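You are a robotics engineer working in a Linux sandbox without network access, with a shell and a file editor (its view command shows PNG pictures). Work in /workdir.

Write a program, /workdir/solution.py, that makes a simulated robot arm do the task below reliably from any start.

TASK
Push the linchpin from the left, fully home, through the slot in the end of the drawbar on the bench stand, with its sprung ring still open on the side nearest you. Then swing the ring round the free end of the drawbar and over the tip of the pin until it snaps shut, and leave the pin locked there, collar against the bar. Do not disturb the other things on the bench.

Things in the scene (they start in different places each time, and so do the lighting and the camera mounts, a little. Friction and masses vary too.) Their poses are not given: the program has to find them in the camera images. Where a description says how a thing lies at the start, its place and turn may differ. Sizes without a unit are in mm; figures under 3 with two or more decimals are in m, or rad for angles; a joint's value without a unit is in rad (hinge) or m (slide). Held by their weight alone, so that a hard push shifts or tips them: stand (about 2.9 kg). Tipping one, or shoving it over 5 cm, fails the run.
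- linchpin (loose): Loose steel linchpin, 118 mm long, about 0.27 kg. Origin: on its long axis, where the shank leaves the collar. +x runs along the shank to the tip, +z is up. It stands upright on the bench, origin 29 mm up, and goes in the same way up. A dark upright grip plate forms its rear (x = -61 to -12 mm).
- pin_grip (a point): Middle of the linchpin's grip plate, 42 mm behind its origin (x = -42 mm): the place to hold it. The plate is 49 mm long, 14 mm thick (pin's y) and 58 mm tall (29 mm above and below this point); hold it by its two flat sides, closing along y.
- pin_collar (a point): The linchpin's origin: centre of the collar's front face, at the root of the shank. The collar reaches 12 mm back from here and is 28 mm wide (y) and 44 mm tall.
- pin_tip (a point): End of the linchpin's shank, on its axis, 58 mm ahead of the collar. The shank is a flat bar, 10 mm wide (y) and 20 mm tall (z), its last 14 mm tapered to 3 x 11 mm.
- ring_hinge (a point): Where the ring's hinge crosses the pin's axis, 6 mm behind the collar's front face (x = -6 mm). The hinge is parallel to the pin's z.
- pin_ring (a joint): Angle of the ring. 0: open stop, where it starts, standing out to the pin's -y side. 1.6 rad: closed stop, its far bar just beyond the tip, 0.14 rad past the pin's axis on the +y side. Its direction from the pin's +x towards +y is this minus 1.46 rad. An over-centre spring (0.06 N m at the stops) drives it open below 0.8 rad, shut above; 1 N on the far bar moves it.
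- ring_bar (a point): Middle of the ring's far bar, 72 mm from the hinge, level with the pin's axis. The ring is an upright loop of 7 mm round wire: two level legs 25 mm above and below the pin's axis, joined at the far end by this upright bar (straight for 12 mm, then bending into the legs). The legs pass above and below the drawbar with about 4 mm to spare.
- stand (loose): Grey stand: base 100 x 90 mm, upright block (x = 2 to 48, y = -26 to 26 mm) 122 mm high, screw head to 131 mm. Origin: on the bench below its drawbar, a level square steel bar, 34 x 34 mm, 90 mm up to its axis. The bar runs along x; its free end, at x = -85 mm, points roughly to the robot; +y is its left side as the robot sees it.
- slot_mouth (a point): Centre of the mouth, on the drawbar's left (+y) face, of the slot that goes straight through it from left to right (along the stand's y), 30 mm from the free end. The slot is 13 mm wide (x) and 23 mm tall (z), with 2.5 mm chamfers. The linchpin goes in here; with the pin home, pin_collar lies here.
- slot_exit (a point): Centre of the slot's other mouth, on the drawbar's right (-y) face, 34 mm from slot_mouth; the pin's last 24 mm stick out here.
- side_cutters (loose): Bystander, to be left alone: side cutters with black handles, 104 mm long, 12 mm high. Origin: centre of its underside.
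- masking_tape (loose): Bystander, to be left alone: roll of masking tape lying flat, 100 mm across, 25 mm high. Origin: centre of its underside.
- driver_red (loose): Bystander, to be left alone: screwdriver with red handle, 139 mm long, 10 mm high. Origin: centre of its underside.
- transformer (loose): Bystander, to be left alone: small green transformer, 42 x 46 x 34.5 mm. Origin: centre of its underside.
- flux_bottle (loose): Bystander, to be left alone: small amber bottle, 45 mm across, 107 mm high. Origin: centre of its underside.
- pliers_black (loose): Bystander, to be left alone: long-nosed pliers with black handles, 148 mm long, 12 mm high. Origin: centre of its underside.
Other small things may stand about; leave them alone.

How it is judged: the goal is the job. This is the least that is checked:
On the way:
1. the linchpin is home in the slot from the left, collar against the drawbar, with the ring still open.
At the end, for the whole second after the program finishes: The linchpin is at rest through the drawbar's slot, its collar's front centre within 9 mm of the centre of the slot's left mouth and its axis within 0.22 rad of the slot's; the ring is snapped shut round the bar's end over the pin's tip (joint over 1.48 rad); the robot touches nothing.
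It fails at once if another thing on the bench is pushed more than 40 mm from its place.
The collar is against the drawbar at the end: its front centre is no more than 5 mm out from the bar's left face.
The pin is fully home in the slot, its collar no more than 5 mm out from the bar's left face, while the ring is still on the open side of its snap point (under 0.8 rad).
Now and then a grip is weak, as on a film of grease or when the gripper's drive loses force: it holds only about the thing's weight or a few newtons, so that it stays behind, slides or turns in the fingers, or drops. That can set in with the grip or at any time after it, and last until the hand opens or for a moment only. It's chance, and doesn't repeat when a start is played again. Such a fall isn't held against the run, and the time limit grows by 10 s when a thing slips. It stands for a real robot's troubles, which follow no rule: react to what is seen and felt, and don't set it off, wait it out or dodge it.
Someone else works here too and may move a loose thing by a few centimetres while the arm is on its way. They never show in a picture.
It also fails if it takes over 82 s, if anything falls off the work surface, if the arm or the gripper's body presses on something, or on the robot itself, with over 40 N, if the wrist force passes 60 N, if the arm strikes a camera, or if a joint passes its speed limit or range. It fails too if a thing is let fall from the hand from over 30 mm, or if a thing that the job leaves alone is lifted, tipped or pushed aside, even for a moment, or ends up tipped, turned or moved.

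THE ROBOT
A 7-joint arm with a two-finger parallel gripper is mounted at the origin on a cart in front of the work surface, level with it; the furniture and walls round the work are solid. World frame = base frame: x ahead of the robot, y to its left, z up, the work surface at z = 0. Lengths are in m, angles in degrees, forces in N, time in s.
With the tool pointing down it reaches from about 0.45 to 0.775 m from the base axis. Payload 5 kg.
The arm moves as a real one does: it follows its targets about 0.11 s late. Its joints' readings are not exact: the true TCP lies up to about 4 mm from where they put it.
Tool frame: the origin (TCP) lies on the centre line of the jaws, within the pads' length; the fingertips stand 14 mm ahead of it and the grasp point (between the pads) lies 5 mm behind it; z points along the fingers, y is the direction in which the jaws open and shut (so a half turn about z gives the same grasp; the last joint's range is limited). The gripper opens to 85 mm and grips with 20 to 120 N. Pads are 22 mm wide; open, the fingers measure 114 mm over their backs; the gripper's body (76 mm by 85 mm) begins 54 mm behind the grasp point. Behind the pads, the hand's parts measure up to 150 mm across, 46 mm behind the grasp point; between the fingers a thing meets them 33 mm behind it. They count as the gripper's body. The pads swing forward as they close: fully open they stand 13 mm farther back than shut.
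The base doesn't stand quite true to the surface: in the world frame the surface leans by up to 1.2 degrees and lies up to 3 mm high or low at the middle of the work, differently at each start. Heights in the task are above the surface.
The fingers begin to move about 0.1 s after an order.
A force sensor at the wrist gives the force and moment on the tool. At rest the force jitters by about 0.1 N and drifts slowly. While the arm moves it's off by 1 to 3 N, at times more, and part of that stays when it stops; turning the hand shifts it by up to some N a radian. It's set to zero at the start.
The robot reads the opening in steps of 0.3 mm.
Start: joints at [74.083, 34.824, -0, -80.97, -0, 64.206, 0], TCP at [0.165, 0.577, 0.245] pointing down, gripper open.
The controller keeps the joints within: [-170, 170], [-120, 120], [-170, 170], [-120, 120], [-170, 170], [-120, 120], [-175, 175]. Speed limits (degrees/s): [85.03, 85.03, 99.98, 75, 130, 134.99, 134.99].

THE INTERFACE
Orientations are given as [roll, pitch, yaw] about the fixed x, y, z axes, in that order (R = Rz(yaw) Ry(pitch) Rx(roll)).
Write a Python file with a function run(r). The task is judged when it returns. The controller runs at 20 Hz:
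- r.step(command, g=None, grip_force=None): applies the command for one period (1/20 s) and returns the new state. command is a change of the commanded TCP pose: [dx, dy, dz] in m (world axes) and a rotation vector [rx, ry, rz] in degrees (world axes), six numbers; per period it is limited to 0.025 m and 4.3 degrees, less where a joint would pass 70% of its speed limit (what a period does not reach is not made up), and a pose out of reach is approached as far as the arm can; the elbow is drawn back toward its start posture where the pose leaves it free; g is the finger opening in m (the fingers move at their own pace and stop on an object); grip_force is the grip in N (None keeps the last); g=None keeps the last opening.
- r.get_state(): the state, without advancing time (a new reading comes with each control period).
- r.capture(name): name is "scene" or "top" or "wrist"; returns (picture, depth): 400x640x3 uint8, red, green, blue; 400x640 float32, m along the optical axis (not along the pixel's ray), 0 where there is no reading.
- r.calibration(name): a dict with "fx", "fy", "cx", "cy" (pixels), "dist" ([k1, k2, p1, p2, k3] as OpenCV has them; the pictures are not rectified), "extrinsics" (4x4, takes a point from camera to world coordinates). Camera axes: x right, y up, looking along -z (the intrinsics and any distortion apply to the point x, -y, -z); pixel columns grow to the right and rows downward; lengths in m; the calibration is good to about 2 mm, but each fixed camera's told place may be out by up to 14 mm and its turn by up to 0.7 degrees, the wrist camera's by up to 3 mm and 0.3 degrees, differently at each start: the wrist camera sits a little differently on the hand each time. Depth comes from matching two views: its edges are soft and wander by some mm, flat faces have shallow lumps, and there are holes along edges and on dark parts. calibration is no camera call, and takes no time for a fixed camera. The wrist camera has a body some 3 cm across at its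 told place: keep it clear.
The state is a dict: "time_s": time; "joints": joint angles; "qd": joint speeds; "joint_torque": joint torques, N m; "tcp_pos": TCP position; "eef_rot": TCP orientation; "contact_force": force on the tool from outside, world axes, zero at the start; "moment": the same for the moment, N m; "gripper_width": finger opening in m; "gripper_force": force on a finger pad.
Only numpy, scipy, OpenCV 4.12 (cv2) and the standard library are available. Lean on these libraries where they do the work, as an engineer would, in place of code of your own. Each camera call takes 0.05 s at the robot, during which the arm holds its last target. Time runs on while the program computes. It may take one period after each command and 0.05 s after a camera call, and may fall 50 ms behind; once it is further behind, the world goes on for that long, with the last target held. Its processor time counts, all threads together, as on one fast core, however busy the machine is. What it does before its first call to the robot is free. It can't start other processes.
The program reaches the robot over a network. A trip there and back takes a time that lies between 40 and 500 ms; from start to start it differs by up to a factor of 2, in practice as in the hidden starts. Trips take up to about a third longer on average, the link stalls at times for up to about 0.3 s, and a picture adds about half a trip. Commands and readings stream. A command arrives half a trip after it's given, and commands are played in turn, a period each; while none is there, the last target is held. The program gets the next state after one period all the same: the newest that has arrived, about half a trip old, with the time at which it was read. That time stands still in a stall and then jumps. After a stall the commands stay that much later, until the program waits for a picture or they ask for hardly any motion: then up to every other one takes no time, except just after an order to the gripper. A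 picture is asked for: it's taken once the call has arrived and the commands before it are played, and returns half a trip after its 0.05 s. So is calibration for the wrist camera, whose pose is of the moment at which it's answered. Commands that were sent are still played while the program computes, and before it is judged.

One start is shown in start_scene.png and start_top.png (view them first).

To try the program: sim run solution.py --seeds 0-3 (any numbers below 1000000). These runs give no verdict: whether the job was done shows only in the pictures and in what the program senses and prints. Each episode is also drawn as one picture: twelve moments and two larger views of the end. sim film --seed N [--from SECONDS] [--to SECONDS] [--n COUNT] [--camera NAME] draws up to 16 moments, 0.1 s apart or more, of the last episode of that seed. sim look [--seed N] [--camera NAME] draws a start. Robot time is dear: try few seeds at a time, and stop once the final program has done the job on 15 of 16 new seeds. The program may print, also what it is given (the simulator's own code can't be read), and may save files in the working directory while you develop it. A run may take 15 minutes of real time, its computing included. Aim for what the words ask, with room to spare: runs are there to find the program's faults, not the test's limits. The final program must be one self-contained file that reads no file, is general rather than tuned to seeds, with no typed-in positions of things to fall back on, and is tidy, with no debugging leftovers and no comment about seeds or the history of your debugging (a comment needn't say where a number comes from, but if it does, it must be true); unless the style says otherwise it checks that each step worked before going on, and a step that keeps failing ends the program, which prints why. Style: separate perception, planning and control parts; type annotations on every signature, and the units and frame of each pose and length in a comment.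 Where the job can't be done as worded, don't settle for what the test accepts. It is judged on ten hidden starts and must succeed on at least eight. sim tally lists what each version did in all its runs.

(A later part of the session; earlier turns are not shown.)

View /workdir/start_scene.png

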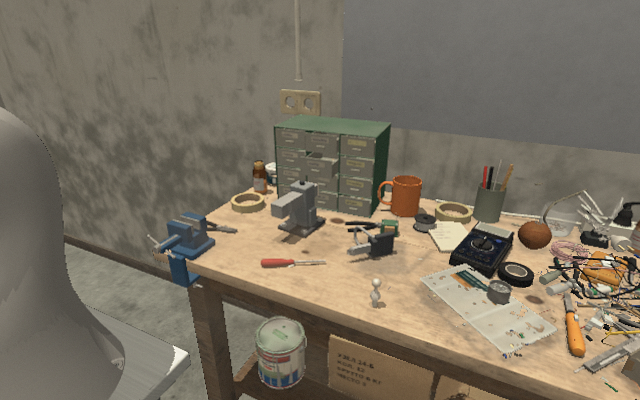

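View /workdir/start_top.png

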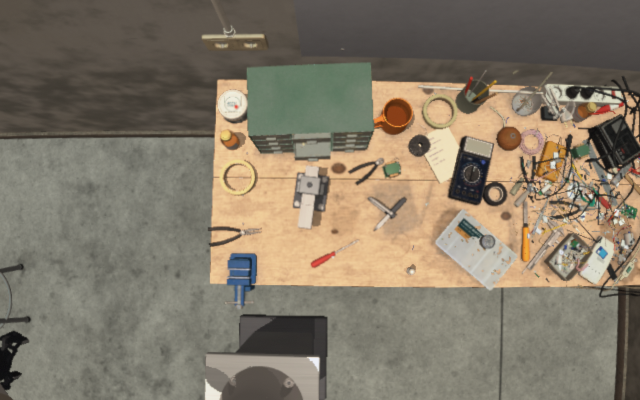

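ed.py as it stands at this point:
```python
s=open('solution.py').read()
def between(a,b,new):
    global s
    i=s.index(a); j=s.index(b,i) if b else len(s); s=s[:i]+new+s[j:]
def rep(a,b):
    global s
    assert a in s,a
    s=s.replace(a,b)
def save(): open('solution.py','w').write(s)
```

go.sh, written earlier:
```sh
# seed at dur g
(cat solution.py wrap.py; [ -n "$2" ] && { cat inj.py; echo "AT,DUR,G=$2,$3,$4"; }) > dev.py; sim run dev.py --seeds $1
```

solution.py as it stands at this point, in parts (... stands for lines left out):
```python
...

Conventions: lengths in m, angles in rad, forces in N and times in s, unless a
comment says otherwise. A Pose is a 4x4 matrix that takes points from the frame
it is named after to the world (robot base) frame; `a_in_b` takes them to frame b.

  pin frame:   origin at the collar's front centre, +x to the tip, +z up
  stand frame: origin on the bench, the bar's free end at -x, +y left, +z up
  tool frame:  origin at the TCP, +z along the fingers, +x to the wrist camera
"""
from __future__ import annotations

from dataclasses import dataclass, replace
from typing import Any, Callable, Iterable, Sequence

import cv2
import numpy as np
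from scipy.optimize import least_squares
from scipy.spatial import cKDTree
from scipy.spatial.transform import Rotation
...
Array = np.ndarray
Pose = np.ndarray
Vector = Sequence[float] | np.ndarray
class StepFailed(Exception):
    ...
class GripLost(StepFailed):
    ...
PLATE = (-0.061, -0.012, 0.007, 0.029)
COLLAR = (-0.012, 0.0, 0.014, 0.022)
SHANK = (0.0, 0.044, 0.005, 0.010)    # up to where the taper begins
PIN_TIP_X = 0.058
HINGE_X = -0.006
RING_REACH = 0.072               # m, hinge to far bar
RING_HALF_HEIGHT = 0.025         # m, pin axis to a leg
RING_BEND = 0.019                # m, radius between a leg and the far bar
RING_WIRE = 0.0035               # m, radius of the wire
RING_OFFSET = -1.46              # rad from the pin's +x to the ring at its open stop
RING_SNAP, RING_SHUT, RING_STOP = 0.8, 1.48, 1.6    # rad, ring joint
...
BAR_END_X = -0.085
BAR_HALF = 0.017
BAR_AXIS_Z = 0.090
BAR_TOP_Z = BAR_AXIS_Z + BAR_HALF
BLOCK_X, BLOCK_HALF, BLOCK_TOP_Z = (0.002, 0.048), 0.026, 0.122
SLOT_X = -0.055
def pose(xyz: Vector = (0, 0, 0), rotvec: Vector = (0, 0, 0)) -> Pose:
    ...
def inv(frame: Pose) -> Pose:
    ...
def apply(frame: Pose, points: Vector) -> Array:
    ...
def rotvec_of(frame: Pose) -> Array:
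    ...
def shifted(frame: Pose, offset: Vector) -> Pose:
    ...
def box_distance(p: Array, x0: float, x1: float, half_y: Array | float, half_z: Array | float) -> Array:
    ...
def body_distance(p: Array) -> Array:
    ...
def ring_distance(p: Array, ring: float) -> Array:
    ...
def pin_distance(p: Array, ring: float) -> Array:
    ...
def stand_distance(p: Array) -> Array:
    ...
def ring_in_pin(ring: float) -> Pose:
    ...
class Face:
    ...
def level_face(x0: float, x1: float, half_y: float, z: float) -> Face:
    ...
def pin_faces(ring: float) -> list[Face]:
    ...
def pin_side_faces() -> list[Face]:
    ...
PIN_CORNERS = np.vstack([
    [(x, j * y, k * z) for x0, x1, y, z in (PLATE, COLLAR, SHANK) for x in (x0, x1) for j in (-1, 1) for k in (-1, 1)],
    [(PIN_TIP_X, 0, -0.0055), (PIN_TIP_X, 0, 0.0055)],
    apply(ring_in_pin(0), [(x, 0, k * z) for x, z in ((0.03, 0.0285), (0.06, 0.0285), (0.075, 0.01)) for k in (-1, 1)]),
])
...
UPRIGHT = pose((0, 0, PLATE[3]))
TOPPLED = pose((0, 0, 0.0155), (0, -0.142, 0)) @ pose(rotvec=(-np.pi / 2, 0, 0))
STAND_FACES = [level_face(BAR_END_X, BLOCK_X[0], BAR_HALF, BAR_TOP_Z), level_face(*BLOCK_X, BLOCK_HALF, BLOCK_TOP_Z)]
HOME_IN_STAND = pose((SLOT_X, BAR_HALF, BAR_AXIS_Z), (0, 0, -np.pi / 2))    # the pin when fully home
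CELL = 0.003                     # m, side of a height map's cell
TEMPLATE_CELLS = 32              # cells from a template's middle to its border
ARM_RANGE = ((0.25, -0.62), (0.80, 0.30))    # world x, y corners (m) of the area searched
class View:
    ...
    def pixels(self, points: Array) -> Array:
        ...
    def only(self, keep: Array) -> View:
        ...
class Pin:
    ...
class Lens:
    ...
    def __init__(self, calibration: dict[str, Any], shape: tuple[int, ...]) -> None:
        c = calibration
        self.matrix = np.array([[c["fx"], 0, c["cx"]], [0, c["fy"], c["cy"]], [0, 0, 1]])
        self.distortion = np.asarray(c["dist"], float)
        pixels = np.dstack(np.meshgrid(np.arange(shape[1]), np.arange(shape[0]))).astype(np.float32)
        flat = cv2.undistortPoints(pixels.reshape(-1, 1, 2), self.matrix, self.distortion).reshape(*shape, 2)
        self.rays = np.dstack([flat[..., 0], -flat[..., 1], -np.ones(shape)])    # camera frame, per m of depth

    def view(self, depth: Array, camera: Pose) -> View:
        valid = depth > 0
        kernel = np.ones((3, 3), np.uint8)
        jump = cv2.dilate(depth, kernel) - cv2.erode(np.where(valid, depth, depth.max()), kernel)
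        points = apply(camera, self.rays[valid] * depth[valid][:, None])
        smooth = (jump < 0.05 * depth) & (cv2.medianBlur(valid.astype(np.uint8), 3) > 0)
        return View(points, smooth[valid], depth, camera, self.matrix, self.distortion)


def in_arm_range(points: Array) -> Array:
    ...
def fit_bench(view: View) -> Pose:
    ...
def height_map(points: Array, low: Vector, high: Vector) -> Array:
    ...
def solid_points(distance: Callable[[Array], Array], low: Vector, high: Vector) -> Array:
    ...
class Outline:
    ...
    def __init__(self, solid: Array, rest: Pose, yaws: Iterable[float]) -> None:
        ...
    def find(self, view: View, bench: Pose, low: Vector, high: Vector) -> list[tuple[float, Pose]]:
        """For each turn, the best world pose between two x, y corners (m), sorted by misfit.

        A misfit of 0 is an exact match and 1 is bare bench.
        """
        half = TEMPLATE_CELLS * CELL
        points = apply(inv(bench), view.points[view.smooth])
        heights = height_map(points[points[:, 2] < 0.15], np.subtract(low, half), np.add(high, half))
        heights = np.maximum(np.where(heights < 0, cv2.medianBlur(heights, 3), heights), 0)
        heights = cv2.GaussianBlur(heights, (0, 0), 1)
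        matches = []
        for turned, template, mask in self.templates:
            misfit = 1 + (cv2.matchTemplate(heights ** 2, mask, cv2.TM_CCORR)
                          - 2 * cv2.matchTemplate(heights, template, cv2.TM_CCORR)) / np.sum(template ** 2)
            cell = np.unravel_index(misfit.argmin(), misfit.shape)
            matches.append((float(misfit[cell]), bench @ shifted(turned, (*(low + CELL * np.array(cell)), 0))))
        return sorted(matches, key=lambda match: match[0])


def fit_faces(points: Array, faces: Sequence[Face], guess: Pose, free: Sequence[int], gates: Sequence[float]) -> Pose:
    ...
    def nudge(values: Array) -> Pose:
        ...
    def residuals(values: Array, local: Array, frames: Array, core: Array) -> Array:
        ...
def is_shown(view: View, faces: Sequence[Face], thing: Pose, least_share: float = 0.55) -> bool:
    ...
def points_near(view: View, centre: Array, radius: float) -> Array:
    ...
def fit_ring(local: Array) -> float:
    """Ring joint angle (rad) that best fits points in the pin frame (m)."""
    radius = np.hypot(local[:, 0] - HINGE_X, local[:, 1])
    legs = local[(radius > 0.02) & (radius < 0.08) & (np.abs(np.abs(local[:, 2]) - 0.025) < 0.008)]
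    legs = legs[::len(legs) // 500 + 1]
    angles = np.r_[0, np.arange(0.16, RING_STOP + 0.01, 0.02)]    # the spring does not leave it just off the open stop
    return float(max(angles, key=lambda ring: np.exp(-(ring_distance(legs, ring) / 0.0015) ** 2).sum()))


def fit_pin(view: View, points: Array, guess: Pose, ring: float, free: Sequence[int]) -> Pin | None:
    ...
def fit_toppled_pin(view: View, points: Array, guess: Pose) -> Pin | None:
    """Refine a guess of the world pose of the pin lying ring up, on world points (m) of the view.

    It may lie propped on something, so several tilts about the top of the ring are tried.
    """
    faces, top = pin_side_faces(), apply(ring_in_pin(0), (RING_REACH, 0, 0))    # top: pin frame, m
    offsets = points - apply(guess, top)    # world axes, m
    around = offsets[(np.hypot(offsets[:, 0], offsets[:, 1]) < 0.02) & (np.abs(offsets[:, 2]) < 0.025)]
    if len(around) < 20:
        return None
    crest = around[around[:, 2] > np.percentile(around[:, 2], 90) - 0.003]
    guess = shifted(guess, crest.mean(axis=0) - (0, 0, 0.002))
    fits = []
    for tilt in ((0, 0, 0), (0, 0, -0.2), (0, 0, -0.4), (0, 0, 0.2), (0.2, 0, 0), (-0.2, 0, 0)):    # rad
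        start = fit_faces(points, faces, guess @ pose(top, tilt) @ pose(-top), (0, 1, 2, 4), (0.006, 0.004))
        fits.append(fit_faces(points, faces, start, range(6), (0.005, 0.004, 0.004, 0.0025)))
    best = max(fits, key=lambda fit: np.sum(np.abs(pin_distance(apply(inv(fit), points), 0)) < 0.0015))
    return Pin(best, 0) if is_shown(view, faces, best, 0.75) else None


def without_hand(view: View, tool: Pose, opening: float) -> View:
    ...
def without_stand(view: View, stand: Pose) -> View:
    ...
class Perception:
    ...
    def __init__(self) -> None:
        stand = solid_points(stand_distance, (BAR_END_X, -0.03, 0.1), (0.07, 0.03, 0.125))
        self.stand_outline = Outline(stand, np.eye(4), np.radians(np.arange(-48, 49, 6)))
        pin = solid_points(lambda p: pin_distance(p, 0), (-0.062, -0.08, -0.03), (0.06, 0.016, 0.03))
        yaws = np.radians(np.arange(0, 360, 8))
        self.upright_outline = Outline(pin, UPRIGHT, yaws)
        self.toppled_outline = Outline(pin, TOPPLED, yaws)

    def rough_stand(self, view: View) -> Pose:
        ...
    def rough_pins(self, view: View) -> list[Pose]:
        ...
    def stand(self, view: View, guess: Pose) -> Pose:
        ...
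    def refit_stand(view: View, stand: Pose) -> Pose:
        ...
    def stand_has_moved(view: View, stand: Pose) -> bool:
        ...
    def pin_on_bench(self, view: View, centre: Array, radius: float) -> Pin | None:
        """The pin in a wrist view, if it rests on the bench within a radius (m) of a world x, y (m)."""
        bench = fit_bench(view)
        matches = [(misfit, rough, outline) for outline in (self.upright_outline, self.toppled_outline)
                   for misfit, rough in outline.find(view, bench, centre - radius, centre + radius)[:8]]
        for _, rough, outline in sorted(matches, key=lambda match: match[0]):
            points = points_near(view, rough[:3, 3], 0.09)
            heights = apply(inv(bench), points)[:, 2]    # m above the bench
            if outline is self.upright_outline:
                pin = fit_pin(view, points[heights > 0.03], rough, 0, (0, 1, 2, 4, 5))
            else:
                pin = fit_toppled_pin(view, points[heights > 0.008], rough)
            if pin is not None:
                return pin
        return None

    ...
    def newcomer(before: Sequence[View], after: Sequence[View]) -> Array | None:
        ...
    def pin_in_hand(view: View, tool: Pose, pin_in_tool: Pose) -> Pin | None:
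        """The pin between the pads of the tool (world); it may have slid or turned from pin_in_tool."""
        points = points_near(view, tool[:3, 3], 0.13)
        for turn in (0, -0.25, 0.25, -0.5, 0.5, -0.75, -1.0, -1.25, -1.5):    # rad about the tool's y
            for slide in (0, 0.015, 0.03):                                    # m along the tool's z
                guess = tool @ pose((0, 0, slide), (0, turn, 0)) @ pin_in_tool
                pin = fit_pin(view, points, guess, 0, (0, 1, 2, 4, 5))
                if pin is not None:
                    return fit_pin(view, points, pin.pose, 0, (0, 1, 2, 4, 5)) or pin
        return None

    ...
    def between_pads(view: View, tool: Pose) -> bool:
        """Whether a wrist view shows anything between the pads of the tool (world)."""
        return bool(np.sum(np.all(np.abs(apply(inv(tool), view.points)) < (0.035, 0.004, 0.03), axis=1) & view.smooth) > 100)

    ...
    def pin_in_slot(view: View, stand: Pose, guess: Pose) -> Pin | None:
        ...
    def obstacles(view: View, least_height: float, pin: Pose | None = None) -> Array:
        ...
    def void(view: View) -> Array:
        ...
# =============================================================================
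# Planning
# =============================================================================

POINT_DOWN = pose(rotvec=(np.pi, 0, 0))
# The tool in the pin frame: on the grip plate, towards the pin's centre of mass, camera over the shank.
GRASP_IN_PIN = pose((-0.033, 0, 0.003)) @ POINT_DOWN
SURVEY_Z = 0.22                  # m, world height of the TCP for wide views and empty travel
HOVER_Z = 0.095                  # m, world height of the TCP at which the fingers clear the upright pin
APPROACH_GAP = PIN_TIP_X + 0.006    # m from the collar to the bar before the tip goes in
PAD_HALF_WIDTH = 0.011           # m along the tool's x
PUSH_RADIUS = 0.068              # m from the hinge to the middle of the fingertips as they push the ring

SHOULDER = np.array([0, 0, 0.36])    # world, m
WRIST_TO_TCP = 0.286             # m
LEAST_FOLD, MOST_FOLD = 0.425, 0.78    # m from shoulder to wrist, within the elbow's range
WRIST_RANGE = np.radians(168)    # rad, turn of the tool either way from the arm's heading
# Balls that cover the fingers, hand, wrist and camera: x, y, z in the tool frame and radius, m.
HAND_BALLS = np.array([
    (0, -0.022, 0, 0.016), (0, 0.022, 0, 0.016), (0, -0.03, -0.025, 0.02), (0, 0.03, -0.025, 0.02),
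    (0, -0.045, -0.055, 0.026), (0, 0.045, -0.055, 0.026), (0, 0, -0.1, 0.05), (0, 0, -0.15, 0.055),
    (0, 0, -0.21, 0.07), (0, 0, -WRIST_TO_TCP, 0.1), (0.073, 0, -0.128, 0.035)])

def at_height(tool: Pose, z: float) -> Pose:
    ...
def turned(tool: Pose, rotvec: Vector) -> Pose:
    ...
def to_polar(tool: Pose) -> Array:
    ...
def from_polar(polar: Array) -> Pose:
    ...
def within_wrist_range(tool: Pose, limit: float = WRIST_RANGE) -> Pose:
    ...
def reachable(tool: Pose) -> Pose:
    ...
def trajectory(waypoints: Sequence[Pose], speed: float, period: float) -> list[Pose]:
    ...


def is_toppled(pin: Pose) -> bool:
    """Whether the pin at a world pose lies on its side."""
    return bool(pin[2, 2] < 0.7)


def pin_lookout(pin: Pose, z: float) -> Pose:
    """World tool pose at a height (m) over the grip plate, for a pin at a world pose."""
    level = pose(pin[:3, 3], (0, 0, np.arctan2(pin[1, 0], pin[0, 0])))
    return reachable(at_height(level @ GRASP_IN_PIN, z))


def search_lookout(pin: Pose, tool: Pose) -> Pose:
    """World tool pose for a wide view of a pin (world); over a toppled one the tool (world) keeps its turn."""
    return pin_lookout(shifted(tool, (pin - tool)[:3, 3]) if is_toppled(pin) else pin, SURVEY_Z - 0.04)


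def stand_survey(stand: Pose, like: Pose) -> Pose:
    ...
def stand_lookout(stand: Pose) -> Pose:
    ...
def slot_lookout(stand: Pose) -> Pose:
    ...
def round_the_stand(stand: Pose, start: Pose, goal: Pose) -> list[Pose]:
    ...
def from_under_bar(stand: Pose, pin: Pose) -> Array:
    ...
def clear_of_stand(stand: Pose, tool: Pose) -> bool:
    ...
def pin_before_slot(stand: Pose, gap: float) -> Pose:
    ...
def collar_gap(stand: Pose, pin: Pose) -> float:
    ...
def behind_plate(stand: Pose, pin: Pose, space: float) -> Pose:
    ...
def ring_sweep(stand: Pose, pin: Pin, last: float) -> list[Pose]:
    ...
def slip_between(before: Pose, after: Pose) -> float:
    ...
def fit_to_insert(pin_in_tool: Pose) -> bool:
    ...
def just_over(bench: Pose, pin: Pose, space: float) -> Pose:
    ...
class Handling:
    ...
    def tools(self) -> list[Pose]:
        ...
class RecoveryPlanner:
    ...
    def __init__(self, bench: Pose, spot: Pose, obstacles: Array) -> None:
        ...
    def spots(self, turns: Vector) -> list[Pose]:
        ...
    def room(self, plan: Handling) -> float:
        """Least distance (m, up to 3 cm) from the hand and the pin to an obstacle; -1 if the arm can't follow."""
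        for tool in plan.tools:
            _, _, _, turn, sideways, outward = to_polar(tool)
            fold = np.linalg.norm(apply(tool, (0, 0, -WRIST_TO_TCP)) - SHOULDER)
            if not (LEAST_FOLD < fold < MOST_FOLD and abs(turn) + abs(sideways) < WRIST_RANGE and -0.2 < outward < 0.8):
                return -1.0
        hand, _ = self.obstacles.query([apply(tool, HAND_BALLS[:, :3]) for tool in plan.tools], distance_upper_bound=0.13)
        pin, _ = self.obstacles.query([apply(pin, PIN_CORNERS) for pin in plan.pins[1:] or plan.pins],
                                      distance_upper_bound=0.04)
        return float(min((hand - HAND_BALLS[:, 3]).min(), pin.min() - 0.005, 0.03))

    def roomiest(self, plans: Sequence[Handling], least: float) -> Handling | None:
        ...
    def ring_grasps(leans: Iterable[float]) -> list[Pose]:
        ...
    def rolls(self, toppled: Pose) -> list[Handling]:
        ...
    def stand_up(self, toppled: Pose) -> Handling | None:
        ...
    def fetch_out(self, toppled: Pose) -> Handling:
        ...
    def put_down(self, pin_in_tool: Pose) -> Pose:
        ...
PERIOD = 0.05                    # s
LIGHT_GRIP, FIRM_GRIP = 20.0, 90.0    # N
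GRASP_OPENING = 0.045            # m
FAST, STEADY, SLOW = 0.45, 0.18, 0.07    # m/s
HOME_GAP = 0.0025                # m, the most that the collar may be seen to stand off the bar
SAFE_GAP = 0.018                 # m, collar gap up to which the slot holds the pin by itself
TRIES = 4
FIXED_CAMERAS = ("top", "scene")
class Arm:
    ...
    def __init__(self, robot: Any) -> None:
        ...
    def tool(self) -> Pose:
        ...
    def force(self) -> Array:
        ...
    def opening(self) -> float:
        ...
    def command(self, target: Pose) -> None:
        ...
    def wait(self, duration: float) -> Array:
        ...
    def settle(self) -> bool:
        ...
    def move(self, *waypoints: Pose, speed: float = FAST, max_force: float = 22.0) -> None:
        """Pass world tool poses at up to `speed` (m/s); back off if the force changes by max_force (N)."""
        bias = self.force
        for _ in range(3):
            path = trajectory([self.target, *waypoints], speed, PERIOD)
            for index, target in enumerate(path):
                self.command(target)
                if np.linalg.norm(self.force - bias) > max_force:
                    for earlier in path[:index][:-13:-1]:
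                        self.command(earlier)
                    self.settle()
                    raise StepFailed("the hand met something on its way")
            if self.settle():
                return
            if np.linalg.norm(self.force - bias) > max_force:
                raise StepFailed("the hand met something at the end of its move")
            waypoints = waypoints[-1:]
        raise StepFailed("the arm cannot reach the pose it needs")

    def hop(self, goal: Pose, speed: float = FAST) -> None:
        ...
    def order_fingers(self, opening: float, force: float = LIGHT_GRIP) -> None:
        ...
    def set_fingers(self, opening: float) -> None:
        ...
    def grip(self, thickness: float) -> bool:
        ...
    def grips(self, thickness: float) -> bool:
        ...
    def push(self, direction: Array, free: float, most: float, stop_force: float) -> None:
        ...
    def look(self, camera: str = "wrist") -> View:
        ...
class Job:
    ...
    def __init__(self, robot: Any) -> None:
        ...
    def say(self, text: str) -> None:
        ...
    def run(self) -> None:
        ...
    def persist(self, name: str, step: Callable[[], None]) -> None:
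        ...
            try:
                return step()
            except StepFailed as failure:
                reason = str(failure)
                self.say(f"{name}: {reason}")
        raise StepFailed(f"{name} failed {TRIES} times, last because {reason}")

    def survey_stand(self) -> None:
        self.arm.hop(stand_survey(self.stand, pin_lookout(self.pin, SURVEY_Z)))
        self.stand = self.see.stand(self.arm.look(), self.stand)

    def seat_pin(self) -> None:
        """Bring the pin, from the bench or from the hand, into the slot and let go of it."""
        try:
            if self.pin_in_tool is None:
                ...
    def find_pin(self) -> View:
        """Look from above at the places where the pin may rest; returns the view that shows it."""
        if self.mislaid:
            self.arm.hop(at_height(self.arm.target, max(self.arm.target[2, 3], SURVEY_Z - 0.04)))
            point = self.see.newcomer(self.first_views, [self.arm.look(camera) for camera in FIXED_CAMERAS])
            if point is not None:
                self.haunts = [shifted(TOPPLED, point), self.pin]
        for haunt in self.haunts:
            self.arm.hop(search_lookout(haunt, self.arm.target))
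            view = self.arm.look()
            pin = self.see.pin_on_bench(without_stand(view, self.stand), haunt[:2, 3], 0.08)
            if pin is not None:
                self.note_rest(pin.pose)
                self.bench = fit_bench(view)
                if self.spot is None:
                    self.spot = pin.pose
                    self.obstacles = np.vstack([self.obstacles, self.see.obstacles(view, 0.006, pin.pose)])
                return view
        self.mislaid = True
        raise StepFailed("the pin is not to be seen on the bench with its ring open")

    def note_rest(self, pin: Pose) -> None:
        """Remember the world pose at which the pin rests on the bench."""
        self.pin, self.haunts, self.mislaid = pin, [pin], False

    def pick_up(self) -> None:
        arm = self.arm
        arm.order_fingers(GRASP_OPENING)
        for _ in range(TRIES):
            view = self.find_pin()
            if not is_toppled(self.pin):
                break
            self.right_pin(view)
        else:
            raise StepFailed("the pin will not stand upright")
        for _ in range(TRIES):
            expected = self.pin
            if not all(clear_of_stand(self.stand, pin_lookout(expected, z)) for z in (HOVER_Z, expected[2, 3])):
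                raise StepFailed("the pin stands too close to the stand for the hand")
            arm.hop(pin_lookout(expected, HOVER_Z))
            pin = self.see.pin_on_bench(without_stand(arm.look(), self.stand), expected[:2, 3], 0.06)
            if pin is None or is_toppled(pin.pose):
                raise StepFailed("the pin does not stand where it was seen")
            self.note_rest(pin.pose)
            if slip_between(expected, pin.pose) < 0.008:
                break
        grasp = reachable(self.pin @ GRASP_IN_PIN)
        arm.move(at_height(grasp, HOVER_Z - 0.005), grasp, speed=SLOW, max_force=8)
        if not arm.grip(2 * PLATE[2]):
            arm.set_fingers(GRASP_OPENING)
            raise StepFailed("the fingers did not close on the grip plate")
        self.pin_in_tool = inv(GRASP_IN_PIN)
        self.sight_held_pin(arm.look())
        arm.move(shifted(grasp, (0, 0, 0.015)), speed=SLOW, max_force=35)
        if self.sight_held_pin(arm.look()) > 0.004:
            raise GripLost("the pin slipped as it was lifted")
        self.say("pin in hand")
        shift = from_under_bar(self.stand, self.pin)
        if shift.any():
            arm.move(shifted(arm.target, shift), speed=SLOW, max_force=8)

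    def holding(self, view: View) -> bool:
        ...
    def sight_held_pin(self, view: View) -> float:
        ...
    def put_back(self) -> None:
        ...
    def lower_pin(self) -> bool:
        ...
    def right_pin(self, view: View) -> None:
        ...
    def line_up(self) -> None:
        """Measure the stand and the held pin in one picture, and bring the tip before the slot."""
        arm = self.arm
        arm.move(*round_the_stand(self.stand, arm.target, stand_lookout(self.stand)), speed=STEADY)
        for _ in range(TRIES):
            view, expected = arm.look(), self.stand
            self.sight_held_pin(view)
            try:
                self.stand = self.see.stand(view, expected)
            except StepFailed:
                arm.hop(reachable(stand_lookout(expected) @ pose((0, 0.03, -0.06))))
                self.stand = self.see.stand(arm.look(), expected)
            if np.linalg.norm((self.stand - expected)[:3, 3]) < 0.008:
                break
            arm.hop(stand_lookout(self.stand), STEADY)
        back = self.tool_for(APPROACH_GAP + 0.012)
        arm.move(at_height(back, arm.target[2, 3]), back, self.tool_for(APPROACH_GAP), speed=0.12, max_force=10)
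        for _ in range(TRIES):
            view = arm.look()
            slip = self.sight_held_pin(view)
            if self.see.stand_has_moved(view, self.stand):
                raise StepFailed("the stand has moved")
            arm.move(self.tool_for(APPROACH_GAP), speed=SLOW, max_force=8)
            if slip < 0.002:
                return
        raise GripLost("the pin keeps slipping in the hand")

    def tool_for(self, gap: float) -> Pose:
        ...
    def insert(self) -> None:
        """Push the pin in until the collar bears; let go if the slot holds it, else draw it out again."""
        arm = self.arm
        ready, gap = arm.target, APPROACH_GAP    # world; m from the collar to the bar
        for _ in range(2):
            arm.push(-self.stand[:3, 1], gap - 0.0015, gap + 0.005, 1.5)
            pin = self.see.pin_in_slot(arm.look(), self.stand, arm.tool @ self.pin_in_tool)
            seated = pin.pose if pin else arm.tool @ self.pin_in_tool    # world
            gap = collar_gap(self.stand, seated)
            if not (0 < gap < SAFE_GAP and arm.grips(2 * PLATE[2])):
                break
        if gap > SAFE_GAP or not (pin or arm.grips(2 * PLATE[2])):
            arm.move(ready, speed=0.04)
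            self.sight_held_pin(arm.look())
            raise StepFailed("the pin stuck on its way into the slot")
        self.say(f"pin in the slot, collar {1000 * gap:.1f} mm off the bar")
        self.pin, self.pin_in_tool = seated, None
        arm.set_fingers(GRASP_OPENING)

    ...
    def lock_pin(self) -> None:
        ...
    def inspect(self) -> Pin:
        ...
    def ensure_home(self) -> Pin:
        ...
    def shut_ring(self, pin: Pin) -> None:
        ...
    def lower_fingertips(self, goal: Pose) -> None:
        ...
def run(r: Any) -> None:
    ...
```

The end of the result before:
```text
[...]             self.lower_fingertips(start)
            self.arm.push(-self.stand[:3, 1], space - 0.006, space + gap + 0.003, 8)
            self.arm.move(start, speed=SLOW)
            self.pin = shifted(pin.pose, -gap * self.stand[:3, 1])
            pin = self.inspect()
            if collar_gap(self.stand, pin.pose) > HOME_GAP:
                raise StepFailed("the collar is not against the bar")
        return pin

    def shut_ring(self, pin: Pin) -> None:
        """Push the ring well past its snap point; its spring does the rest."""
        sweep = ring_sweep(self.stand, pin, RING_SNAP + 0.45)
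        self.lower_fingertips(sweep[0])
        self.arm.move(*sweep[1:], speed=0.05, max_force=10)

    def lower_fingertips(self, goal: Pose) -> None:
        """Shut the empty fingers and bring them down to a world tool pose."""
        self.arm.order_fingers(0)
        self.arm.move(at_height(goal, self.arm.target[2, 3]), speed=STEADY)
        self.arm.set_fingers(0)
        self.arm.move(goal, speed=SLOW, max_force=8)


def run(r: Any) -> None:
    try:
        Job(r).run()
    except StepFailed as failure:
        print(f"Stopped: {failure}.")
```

```bash
cd /workdir; python3 - <<'E'
from ed import *
rep('''        arm.move(at_height(back, arm.target[2, 3]), back, self.tool_for(APPROACH_GAP), speed=0.12, max_force=10)
''','''        left = self.stand[:3, 1]    # world direction
        beside = shifted(arm.target, left * (left @ (back - arm.target)[:3, 3]))
        arm.move(reachable(beside), at_height(back, arm.target[2, 3]), back, self.tool_for(APPROACH_GAP),
                 speed=0.13, max_force=10)
''')
rep("        back = self.tool_for(APPROACH_GAP + 0.012)\n","        back = self.tool_for(APPROACH_GAP + 0.012)    # world\n")
rep("        for _ in range(2):\n            arm.push","        for _ in range(3):\n            arm.push")
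rep("0 < gap < SAFE_GAP and","0.0005 < gap < SHANK[1] and")
between("def pin_lookout","def search_lookout",'''def reachable_from(tool: Pose, goal: Pose) -> Pose:
    """reachable(goal), but a goal about half a turn round is met from the tool's side; world poses."""
    polar, turn = to_polar(goal), to_polar(tool)[3]
    if abs(polar[3]) > np.radians(176) and abs(turn) > np.pi / 2:
        polar[3] = np.copysign(WRIST_RANGE, turn)
    return reachable(from_polar(polar))


def pin_lookout(pin: Pose, z: float, tool: Pose) -> Pose:
    """World pose at a height (m) over the grip plate for the tool to go to; pin and tool in the world."""
    level = pose(pin[:3, 3], (0, 0, np.arctan2(pin[1, 0], pin[0, 0])))
    return reachable_from(tool, at_height(level @ GRASP_IN_PIN, z))


''')
rep("else pin, SURVEY_Z - 0.04)","else pin, SEARCH_Z, tool)")
rep("SURVEY_Z - 0.04","SEARCH_Z")
rep("SURVEY_Z = 0.22                  # m, world height of the TCP for wide views and empty travel\n","SURVEY_Z = 0.22                  # m, world height of the TCP for the first view of the stand\nSEARCH_Z = 0.18                  # m, world height of the TCP for a wide view of the pin\n")
rep("pin_lookout(self.pin, SURVEY_Z)","pin_lookout(self.pin, SURVEY_Z, self.arm.target)")
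rep('''            expected = self.pin
            if not all(clear_of_stand(self.stand, pin_lookout(expected, z)) for''','''            expected, hover = self.pin, pin_lookout(self.pin, HOVER_Z, arm.target)    # world
            if not all(clear_of_stand(self.stand, at_height(hover, z)) for''')
rep("arm.hop(pin_lookout(expected, HOVER_Z))","arm.hop(hover)")
rep("grasp = reachable(self.pin @ GRASP_IN_PIN)","grasp = reachable_from(arm.target, self.pin @ GRASP_IN_PIN)    # world")
rep("np.radians(168)","np.radians(171)")
rep('''            if pin is not None:
                return pin
''','''            if pin is not None and pin.ring < RING_SNAP:
                return pin
''')
rep('''                if pin is not None:
                    return fit_pin(view, points, pin.pose, 0,''','''                if pin is not None and pin.ring < RING_SNAP:
                    return fit_pin(view, points, pin.pose, 0,''')
rep('''        return bool(np.sum(np.all(np.abs(apply(inv(tool), view.points)) < (0.035, 0.004, 0.03), axis=1) & view.smooth) > 100)''','''        local = apply(inv(tool), view.points[view.smooth])    # tool frame, m
        return bool(np.sum(np.all(np.abs(local) < (0.035, 0.004, 0.03), axis=1)) > 100)''')
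rep("for tool in plan.tools], distance_upper_bound=0.13)","for tool in plan.tools],\n                                       distance_upper_bound=0.13)")
rep("key=lambda match: match[0]","key=itemgetter(0)")
rep("lambda p: pin_distance(p, 0)","partial(pin_distance, ring=0)")
rep("from typing","from functools import partial\nfrom operator import itemgetter\nfrom typing")
rep("    return float(max(angles, key=lambda ring: np.exp(-(ring_distance(legs, ring) / 0.0015) ** 2).sum()))","    return float(angles[np.argmax([np.exp(-(ring_distance(legs, ring) / 0.0015) ** 2).sum() for ring in angles])])")
rep("max(fits, key=lambda fit: np.sum(np.abs(pin_distance(apply(inv(fit), points), 0)) < 0.0015))","fits[np.argmax([np.sum(np.abs(pin_distance(apply(inv(fit), points), 0)) < 0.0015) for fit in fits])]")
rep('''camera: Pose) -> View:
''','''camera: Pose) -> View:
        """The view for a depth picture (m) taken with the camera at a world pose."""
''')
rep('''    def survey_stand(self) -> None:
''','''    def survey_stand(self) -> None:
        """Measure the stand on the way to the pin."""
''')
rep('''    def pick_up(self) -> None:
''','''    def pick_up(self) -> None:
        """Find the pin, stand it up if need be, grip its plate and see that it rises with the hand."""
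''')
rep("  tool frame:  origin","  bench frame: origin on the bench's plane under the base axis, +z its normal\n  tool frame:  origin")
s2=None
rep("haunts","leads"); rep("haunt","lead")
save()
E
awk 'length>120{print FILENAME": "FNR}' solution.py; grep -n lambda solution.py; bash go.sh 12 55 9 .0148; sim run solution.py --seeds 100-103
```

```text
seed 12: ran (64.58 s, 2.55 s of it while the program computed)
  peaks (forces smoothed over 0.04 s; joint_speed as a share of its limit): {'wrist_N': 7.52, 'joint_speed': 0.54}
  printed:
     13.2 s  pin in hand
     18.2 s  putting the pin in: the pin has dropped out of the hand
     21.0 s  standing the toppled pin up
     40.9 s  pin in hand
     52.7 s  pin in the slot, collar -1.3 mm off the bar
     54.8 s  collar 0.2 mm off the bar, ring at 0.00 rad
     63.0 s  collar -0.8 mm off the bar, ring at 1.60 rad
     63.0 s  done: the pin is home and its ring is shut
    log 6366
seed 12 drawn, picture: /workdir/pics/film_34_12.png
1 run
seed 100: ran (36.73 s, 1.73 s of it while the program computed)
  peaks (forces smoothed over 0.04 s; joint_speed as a share of its limit): {'wrist_N': 6.34, 'joint_speed': 0.54}
  printed:
     12.4 s  pin in hand
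     24.9 s  pin in the slot, collar -0.9 mm off the bar
     27.0 s  collar -0.0 mm off the bar, ring at 0.00 rad
     35.2 s  collar 0.5 mm off the bar, ring at 1.60 rad
     35.2 s  done: the pin is home and its ring is shut
seed 101: ran (39.63 s, 1.46 s of it while the program computed)
  peaks (forces smoothed over 0.04 s; joint_speed as a share of its limit): {'wrist_N': 6.55, 'joint_speed': 0.52}
  printed:
     13.9 s  pin in hand
     27.4 s  pin in the slot, collar -1.1 mm off the bar
     29.8 s  collar 0.0 mm off the bar, ring at 0.00 rad
     38.1 s  collar 0.4 mm off the bar, ring at 1.60 rad
     38.1 s  done: the pin is home and its ring is shut
seed 102: ran (35.5 s, 1.51 s of it while the program computed)
  peaks (forces smoothed over 0.04 s; joint_speed as a share of its limit): {'wrist_N': 5.19, 'joint_speed': 0.51}; upsets: ['linchpin was moved 26 mm at 4.6 s']
  printed:
     12.4 s  pin in hand
     24.2 s  pin in the slot, collar -1.1 mm off the bar
     26.1 s  collar 0.6 mm off the bar, ring at 0.00 rad
     34.0 s  collar -0.1 mm off the bar, ring at 1.60 rad
     34.0 s  done: the pin is home and its ring is shut
seed 103: ran (35.29 s, 1.77 s of it while the program computed)
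  peaks (forces smoothed over 0.04 s; joint_speed as a share of its limit): {'wrist_N': 5.27, 'joint_speed': 0.51}; upsets: ['linchpin was moved 18 mm at 5.0 s']
  printed:
     12.6 s  pin in hand
     24.0 s  pin in the slot, collar -1.4 mm off the bar
     25.9 s  collar -0.6 mm off the bar, ring at 0.00 rad
     33.7 s  collar 0.2 mm off the bar, ring at 1.60 rad
     33.7 s  done: the pin is home and its ring is shut
seed 100 drawn, picture: /workdir/pics/film_38_100.png
seed 101 drawn, picture: /workdir/pics/film_38_101.png
seed 102 drawn, picture: /workdir/pics/film_38_102.png
seed 103 drawn, picture: /workdir/pics/film_38_103.png
4 run
```

```bash
cd /workdir; sim run solution.py --seeds 104-109; sim run solution.py --seeds 110-115
```

```text
seed 104: ran (49.57 s, 2.28 s of it while the program computed)
  peaks (forces smoothed over 0.04 s; joint_speed as a share of its limit): {'wrist_N': 5.11, 'joint_speed': 0.52}
  printed:
     15.8 s  putting the pin in: the pin slipped as it was lifted
     24.4 s  pin in hand
     37.5 s  pin in the slot, collar -1.2 mm off the bar
     39.6 s  collar 0.4 mm off the bar, ring at 0.00 rad
     48.1 s  collar -0.5 mm off the bar, ring at 1.60 rad
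     48.1 s  done: the pin is home and its ring is shut
seed 105: ran (37.24 s, 1.48 s of it while the program computed)
  peaks (forces smoothed over 0.04 s; joint_speed as a share of its limit): {'wrist_N': 5.34, 'joint_speed': 0.49}; upsets: ['linchpin was moved 29 mm at 5.0 s']
  printed:
     12.7 s  pin in hand
     25.3 s  pin in the slot, collar -1.4 mm off the bar
     27.5 s  collar 1.5 mm off the bar, ring at 0.00 rad
     35.7 s  collar 0.6 mm off the bar, ring at 1.60 rad
     35.7 s  done: the pin is home and its ring is shut
seed 106: ran (49.23 s, 2.25 s of it while the program computed)
  peaks (forces smoothed over 0.04 s; joint_speed as a share of its limit): {'wrist_N': 7.04, 'joint_speed': 0.49}
  printed:
     16.7 s  putting the pin in: the pin slipped as it was lifted
     25.4 s  pin in hand
     36.8 s  pin in the slot, collar -0.7 mm off the bar
     39.1 s  collar 0.2 mm off the bar, ring at 0.00 rad
     47.7 s  collar -0.7 mm off the bar, ring at 1.60 rad
     47.7 s  done: the pin is home and its ring is shut
seed 107: ran (39.88 s, 1.42 s of it while the program computed)
  peaks (forces smoothed over 0.04 s; joint_speed as a share of its limit): {'wrist_N': 6.72, 'joint_speed': 0.52}
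  printed:
     14.1 s  pin in hand
     27.3 s  pin in the slot, collar -0.9 mm off the bar
     29.5 s  collar 0.7 mm off the bar, ring at 0.00 rad
     38.4 s  collar -0.1 mm off the bar, ring at 1.60 rad
     38.4 s  done: the pin is home and its ring is shut
seed 108: ran (35.83 s, 1.57 s of it while the program computed)
  peaks (forces smoothed over 0.04 s; joint_speed as a share of its limit): {'wrist_N': 5.74, 'joint_speed': 0.5}; upsets: ['linchpin was moved 27 mm at 4.6 s']
  printed:
     12.2 s  pin in hand
     24.0 s  pin in the slot, collar -0.9 mm off the bar
     26.1 s  collar 0.2 mm off the bar, ring at 0.00 rad
     34.2 s  collar -0.4 mm off the bar, ring at 1.56 rad
     34.2 s  done: the pin is home and its ring is shut
seed 109: ran (37.93 s, 1.53 s of it while the program computed)
  peaks (forces smoothed over 0.04 s; joint_speed as a share of its limit): {'wrist_N': 6.18, 'joint_speed': 0.52}
  printed:
     13.4 s  pin in hand
     25.8 s  pin in the slot, collar -1.0 mm off the bar
     27.9 s  collar -0.2 mm off the bar, ring at 0.00 rad
     36.4 s  collar -0.8 mm off the bar, ring at 1.60 rad
     36.4 s  done: the pin is home and its ring is shut
seed 104 drawn, picture: /workdir/pics/film_44_104.png
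seed 105 drawn, picture: /workdir/pics/film_44_105.png
seed 106 drawn, picture: /workdir/pics/film_44_106.png
seed 107 drawn, picture: /workdir/pics/film_44_107.png
seed 108 drawn, picture: /workdir/pics/film_44_108.png
seed 109 drawn, picture: /workdir/pics/film_44_109.png
6 run
seed 110: ran (35.39 s, 1.69 s of it while the program computed)
  peaks (forces smoothed over 0.04 s; joint_speed as a share of its limit): {'wrist_N': 6.09, 'joint_speed': 0.49}
  printed:
     12.0 s  pin in hand
     23.4 s  pin in the slot, collar -1.2 mm off the bar
     25.3 s  collar 0.4 mm off the bar, ring at 0.00 rad
     33.9 s  collar 0.1 mm off the bar, ring at 1.60 rad
     33.9 s  done: the pin is home and its ring is shut
seed 111: ran (36.75 s, 1.51 s of it while the program computed)
  peaks (forces smoothed over 0.04 s; joint_speed as a share of its limit): {'wrist_N': 4.53, 'joint_speed': 0.49}
  printed:
     12.7 s  pin in hand
     25.2 s  pin in the slot, collar -1.1 mm off the bar
     27.1 s  collar -0.6 mm off the bar, ring at 0.00 rad
     35.2 s  collar -0.5 mm off the bar, ring at 1.60 rad
     35.2 s  done: the pin is home and its ring is shut
seed 112: ran (38.01 s, 1.71 s of it while the program computed)
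  peaks (forces smoothed over 0.04 s; joint_speed as a share of its limit): {'wrist_N': 5.38, 'joint_speed': 0.53}
  printed:
     12.9 s  pin in hand
     25.8 s  pin in the slot, collar -0.8 mm off the bar
     28.0 s  collar 0.1 mm off the bar, ring at 0.00 rad
     36.5 s  collar -0.8 mm off the bar, ring at 1.60 rad
     36.5 s  done: the pin is home and its ring is shut
seed 113: ran (37.9 s, 1.62 s of it while the program computed)
  peaks (forces smoothed over 0.04 s; joint_speed as a share of its limit): {'wrist_N': 4.96, 'joint_speed': 0.52}
  printed:
     12.9 s  pin in hand
     25.5 s  pin in the slot, collar -1.2 mm off the bar
     27.7 s  collar -1.0 mm off the bar, ring at 0.00 rad
     36.4 s  collar -0.0 mm off the bar, ring at 1.60 rad
     36.4 s  done: the pin is home and its ring is shut
seed 114: ran (36.86 s, 1.79 s of it while the program computed)
  peaks (forces smoothed over 0.04 s; joint_speed as a share of its limit): {'wrist_N': 4.8, 'joint_speed': 0.52}
  printed:
     11.9 s  pin in hand
     24.8 s  pin in the slot, collar -1.2 mm off the bar
     27.0 s  collar 0.0 mm off the bar, ring at 0.00 rad
     35.3 s  collar -0.9 mm off the bar, ring at 1.60 rad
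     35.3 s  done: the pin is home and its ring is shut
seed 115: ran (38.6 s, 1.64 s of it while the program computed)
  peaks (forces smoothed over 0.04 s; joint_speed as a share of its limit): {'wrist_N': 5.92, 'joint_speed': 0.52}
  printed:
     12.8 s  pin in hand
     26.7 s  pin in the slot, collar -1.1 mm off the bar
     28.8 s  collar -0.3 mm off the bar, ring at 0.00 rad
     37.0 s  collar -0.5 mm off the bar, ring at 1.60 rad
     37.0 s  done: the pin is home and its ring is shut
seed 110 drawn, picture: /workdir/pics/film_50_110.png
seed 111 drawn, picture: /workdir/pics/film_50_111.png
seed 112 drawn, picture: /workdir/pics/film_50_112.png
seed 113 drawn, picture: /workdir/pics/film_50_113.png
seed 114 drawn, picture: /workdir/pics/film_50_114.png
seed 115 drawn, picture: /workdir/pics/film_50_115.png
6 run
```

```bash
cd /workdir; python3 - <<'E'
import cv2,glob,numpy as np
W=[];D=[]
for s in range(100,116):
    im=cv2.imread(glob.glob(f'pics/film_*_{s}.png')[0])
    w=im[695:995,60:420].copy(); cv2.putText(w,str(s),(5,20),0,.7,(0,255,255),2); W.append(w)
    a=im[55:205,70:250];b=im[505:655,970:1150]; D.append(np.hstack([a,b]))
g=lambda L:np.vstack([np.hstack(L[i:i+4]) for i in range(0,16,4)])
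cv2.imwrite('m.png',g(W))
cv2.imwrite('m2.png',g([cv2.resize(cv2.addWeighted(d[:,:180],.3,cv2.absdiff(d[:,:180],d[:,180:]),2.5,0),None,fx=2,fy=2) for d in D]))
E
sim tally | tail -30
```

View /workdir/m.png

View /workdir/m2.png

```text
versions 1-10: 23 runs
version 11, dev.py: 1 runs, on seeds 17; peak wrist force 4 N, highest fall 46 mm, largest shift of a thing to be left alone 1 mm
version 12, dev.py: 1 runs, on seeds 18; peak wrist force 7 N, highest fall 0 mm, largest shift of a thing to be left alone 0 mm
version 13, dev.py: 1 runs, on seeds 15; peak wrist force 5 N, highest fall 105 mm, largest shift of a thing to be left alone 12 mm
version 14, dev.py: 1 runs, on seeds 17; peak wrist force 7 N, highest fall 39 mm, largest shift of a thing to be left alone 0 mm
version 15, dev.py: 1 runs, on seeds 18; peak wrist force 7 N, highest fall 0 mm, largest shift of a thing to be left alone 0 mm
version 16, dev.py: 1 runs, on seeds 19; peak wrist force 6 N, highest fall 92 mm, largest shift of a thing to be left alone 0 mm
version 17, dev.py: 1 runs, on seeds 20; peak wrist force 7 N, highest fall 1 mm, largest shift of a thing to be left alone 0 mm
version 18, dev.py: 1 runs, on seeds 8; peak wrist force 6 N, highest fall 4 mm, largest shift of a thing to be left alone 0 mm
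version 19, dev.py: 1 runs, on seeds 21; peak wrist force 5 N, highest fall 0 mm, largest shift of a thing to be left alone 0 mm
version 20, dev.py: 1 runs, on seeds 9; peak wrist force 6 N, highest fall 0 mm, largest shift of a thing to be left alone 0 mm
version 21, dev.py: 1 runs, on seeds 12; peak wrist force 8 N, highest fall 92 mm, largest shift of a thing to be left alone 0 mm
version 22, solution.py as it stands: 16 runs, on seeds 100-115; peak wrist force 7 N, highest fall 0 mm, largest shift of a thing to be left alone 0 mm
```

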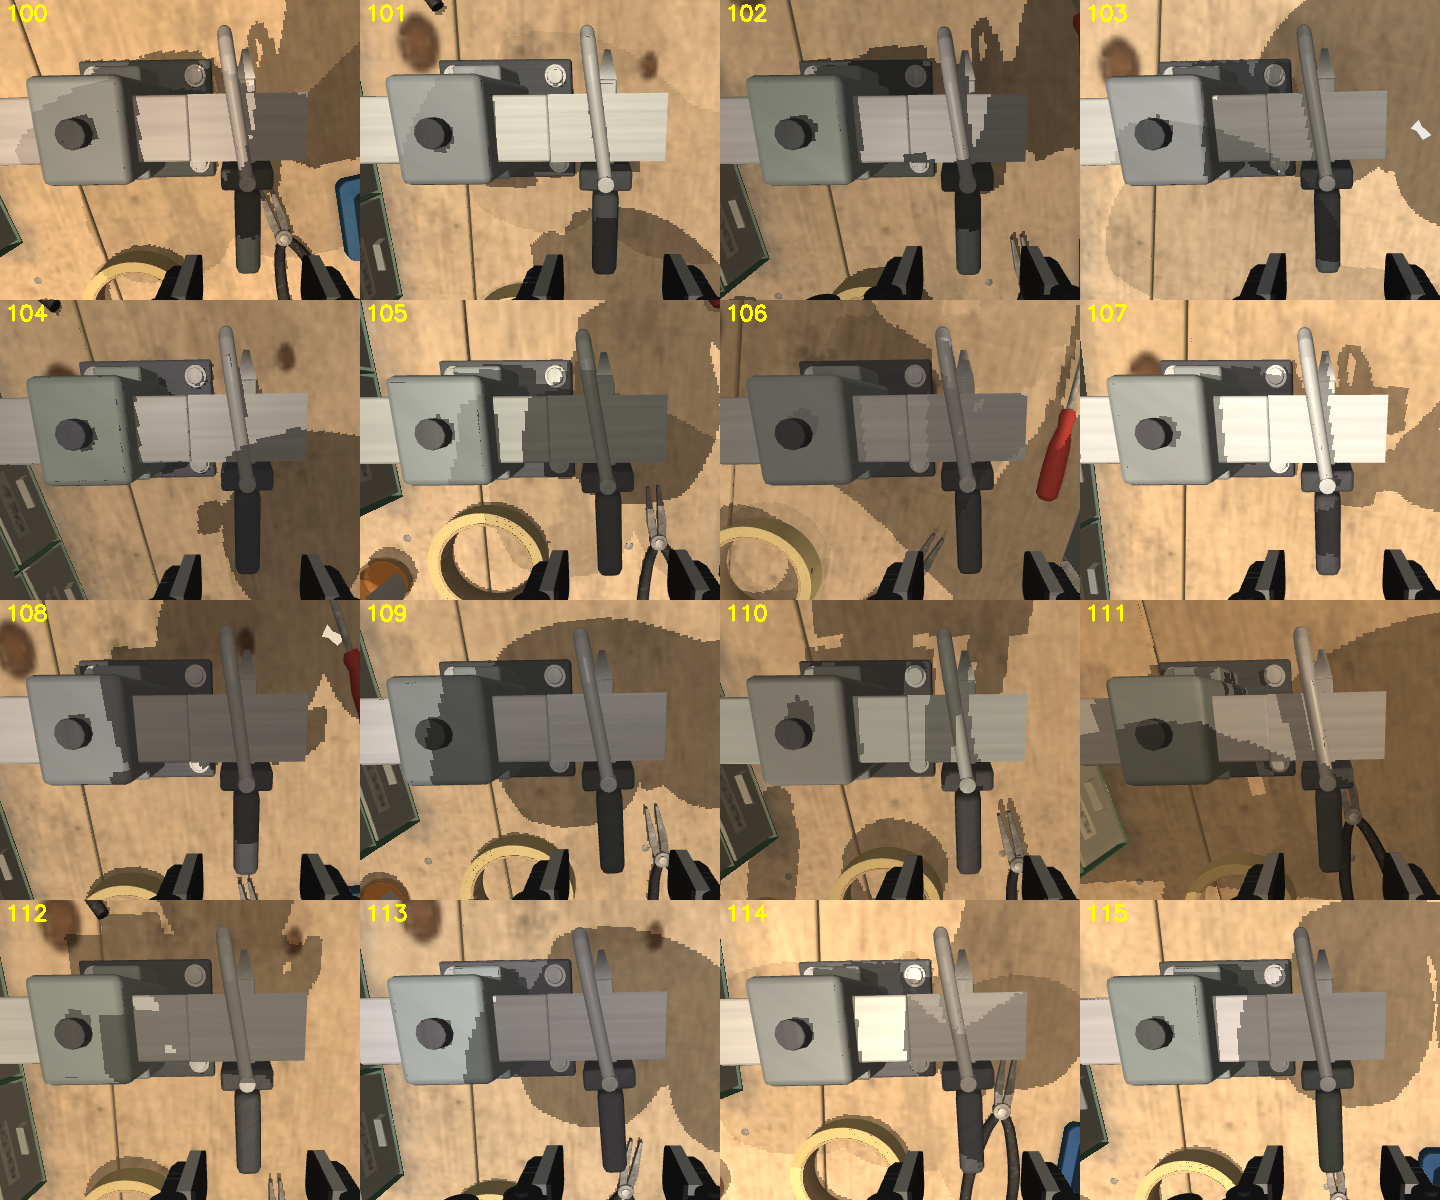

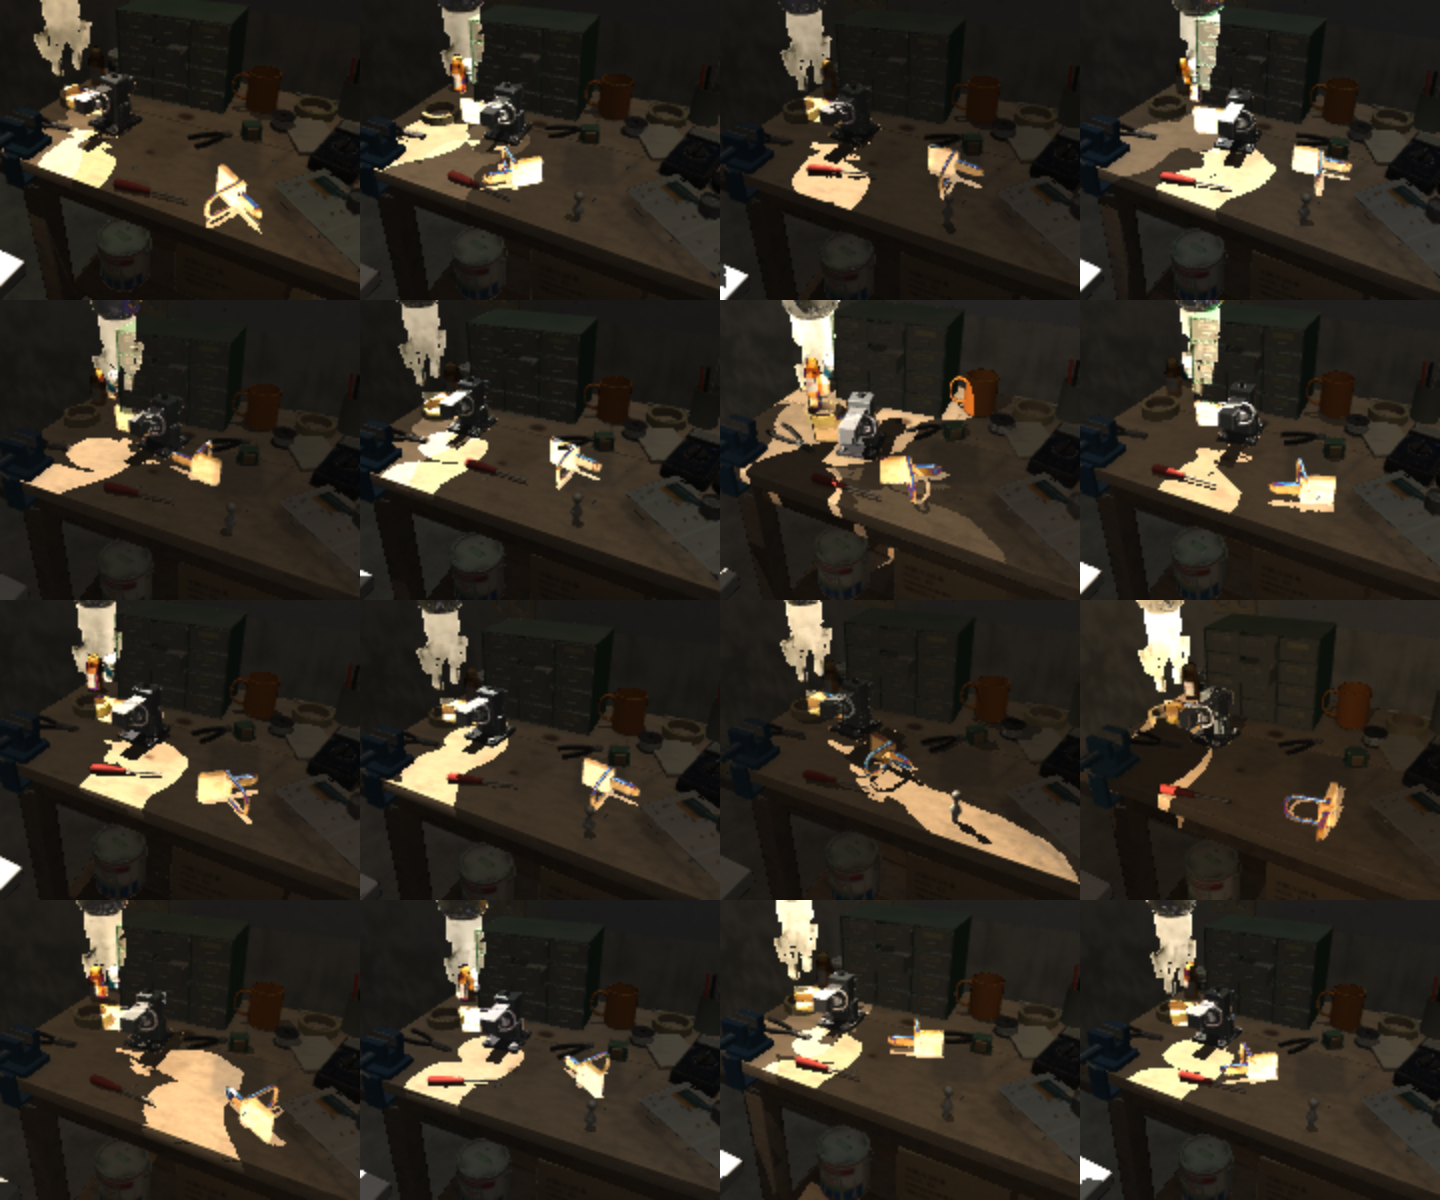

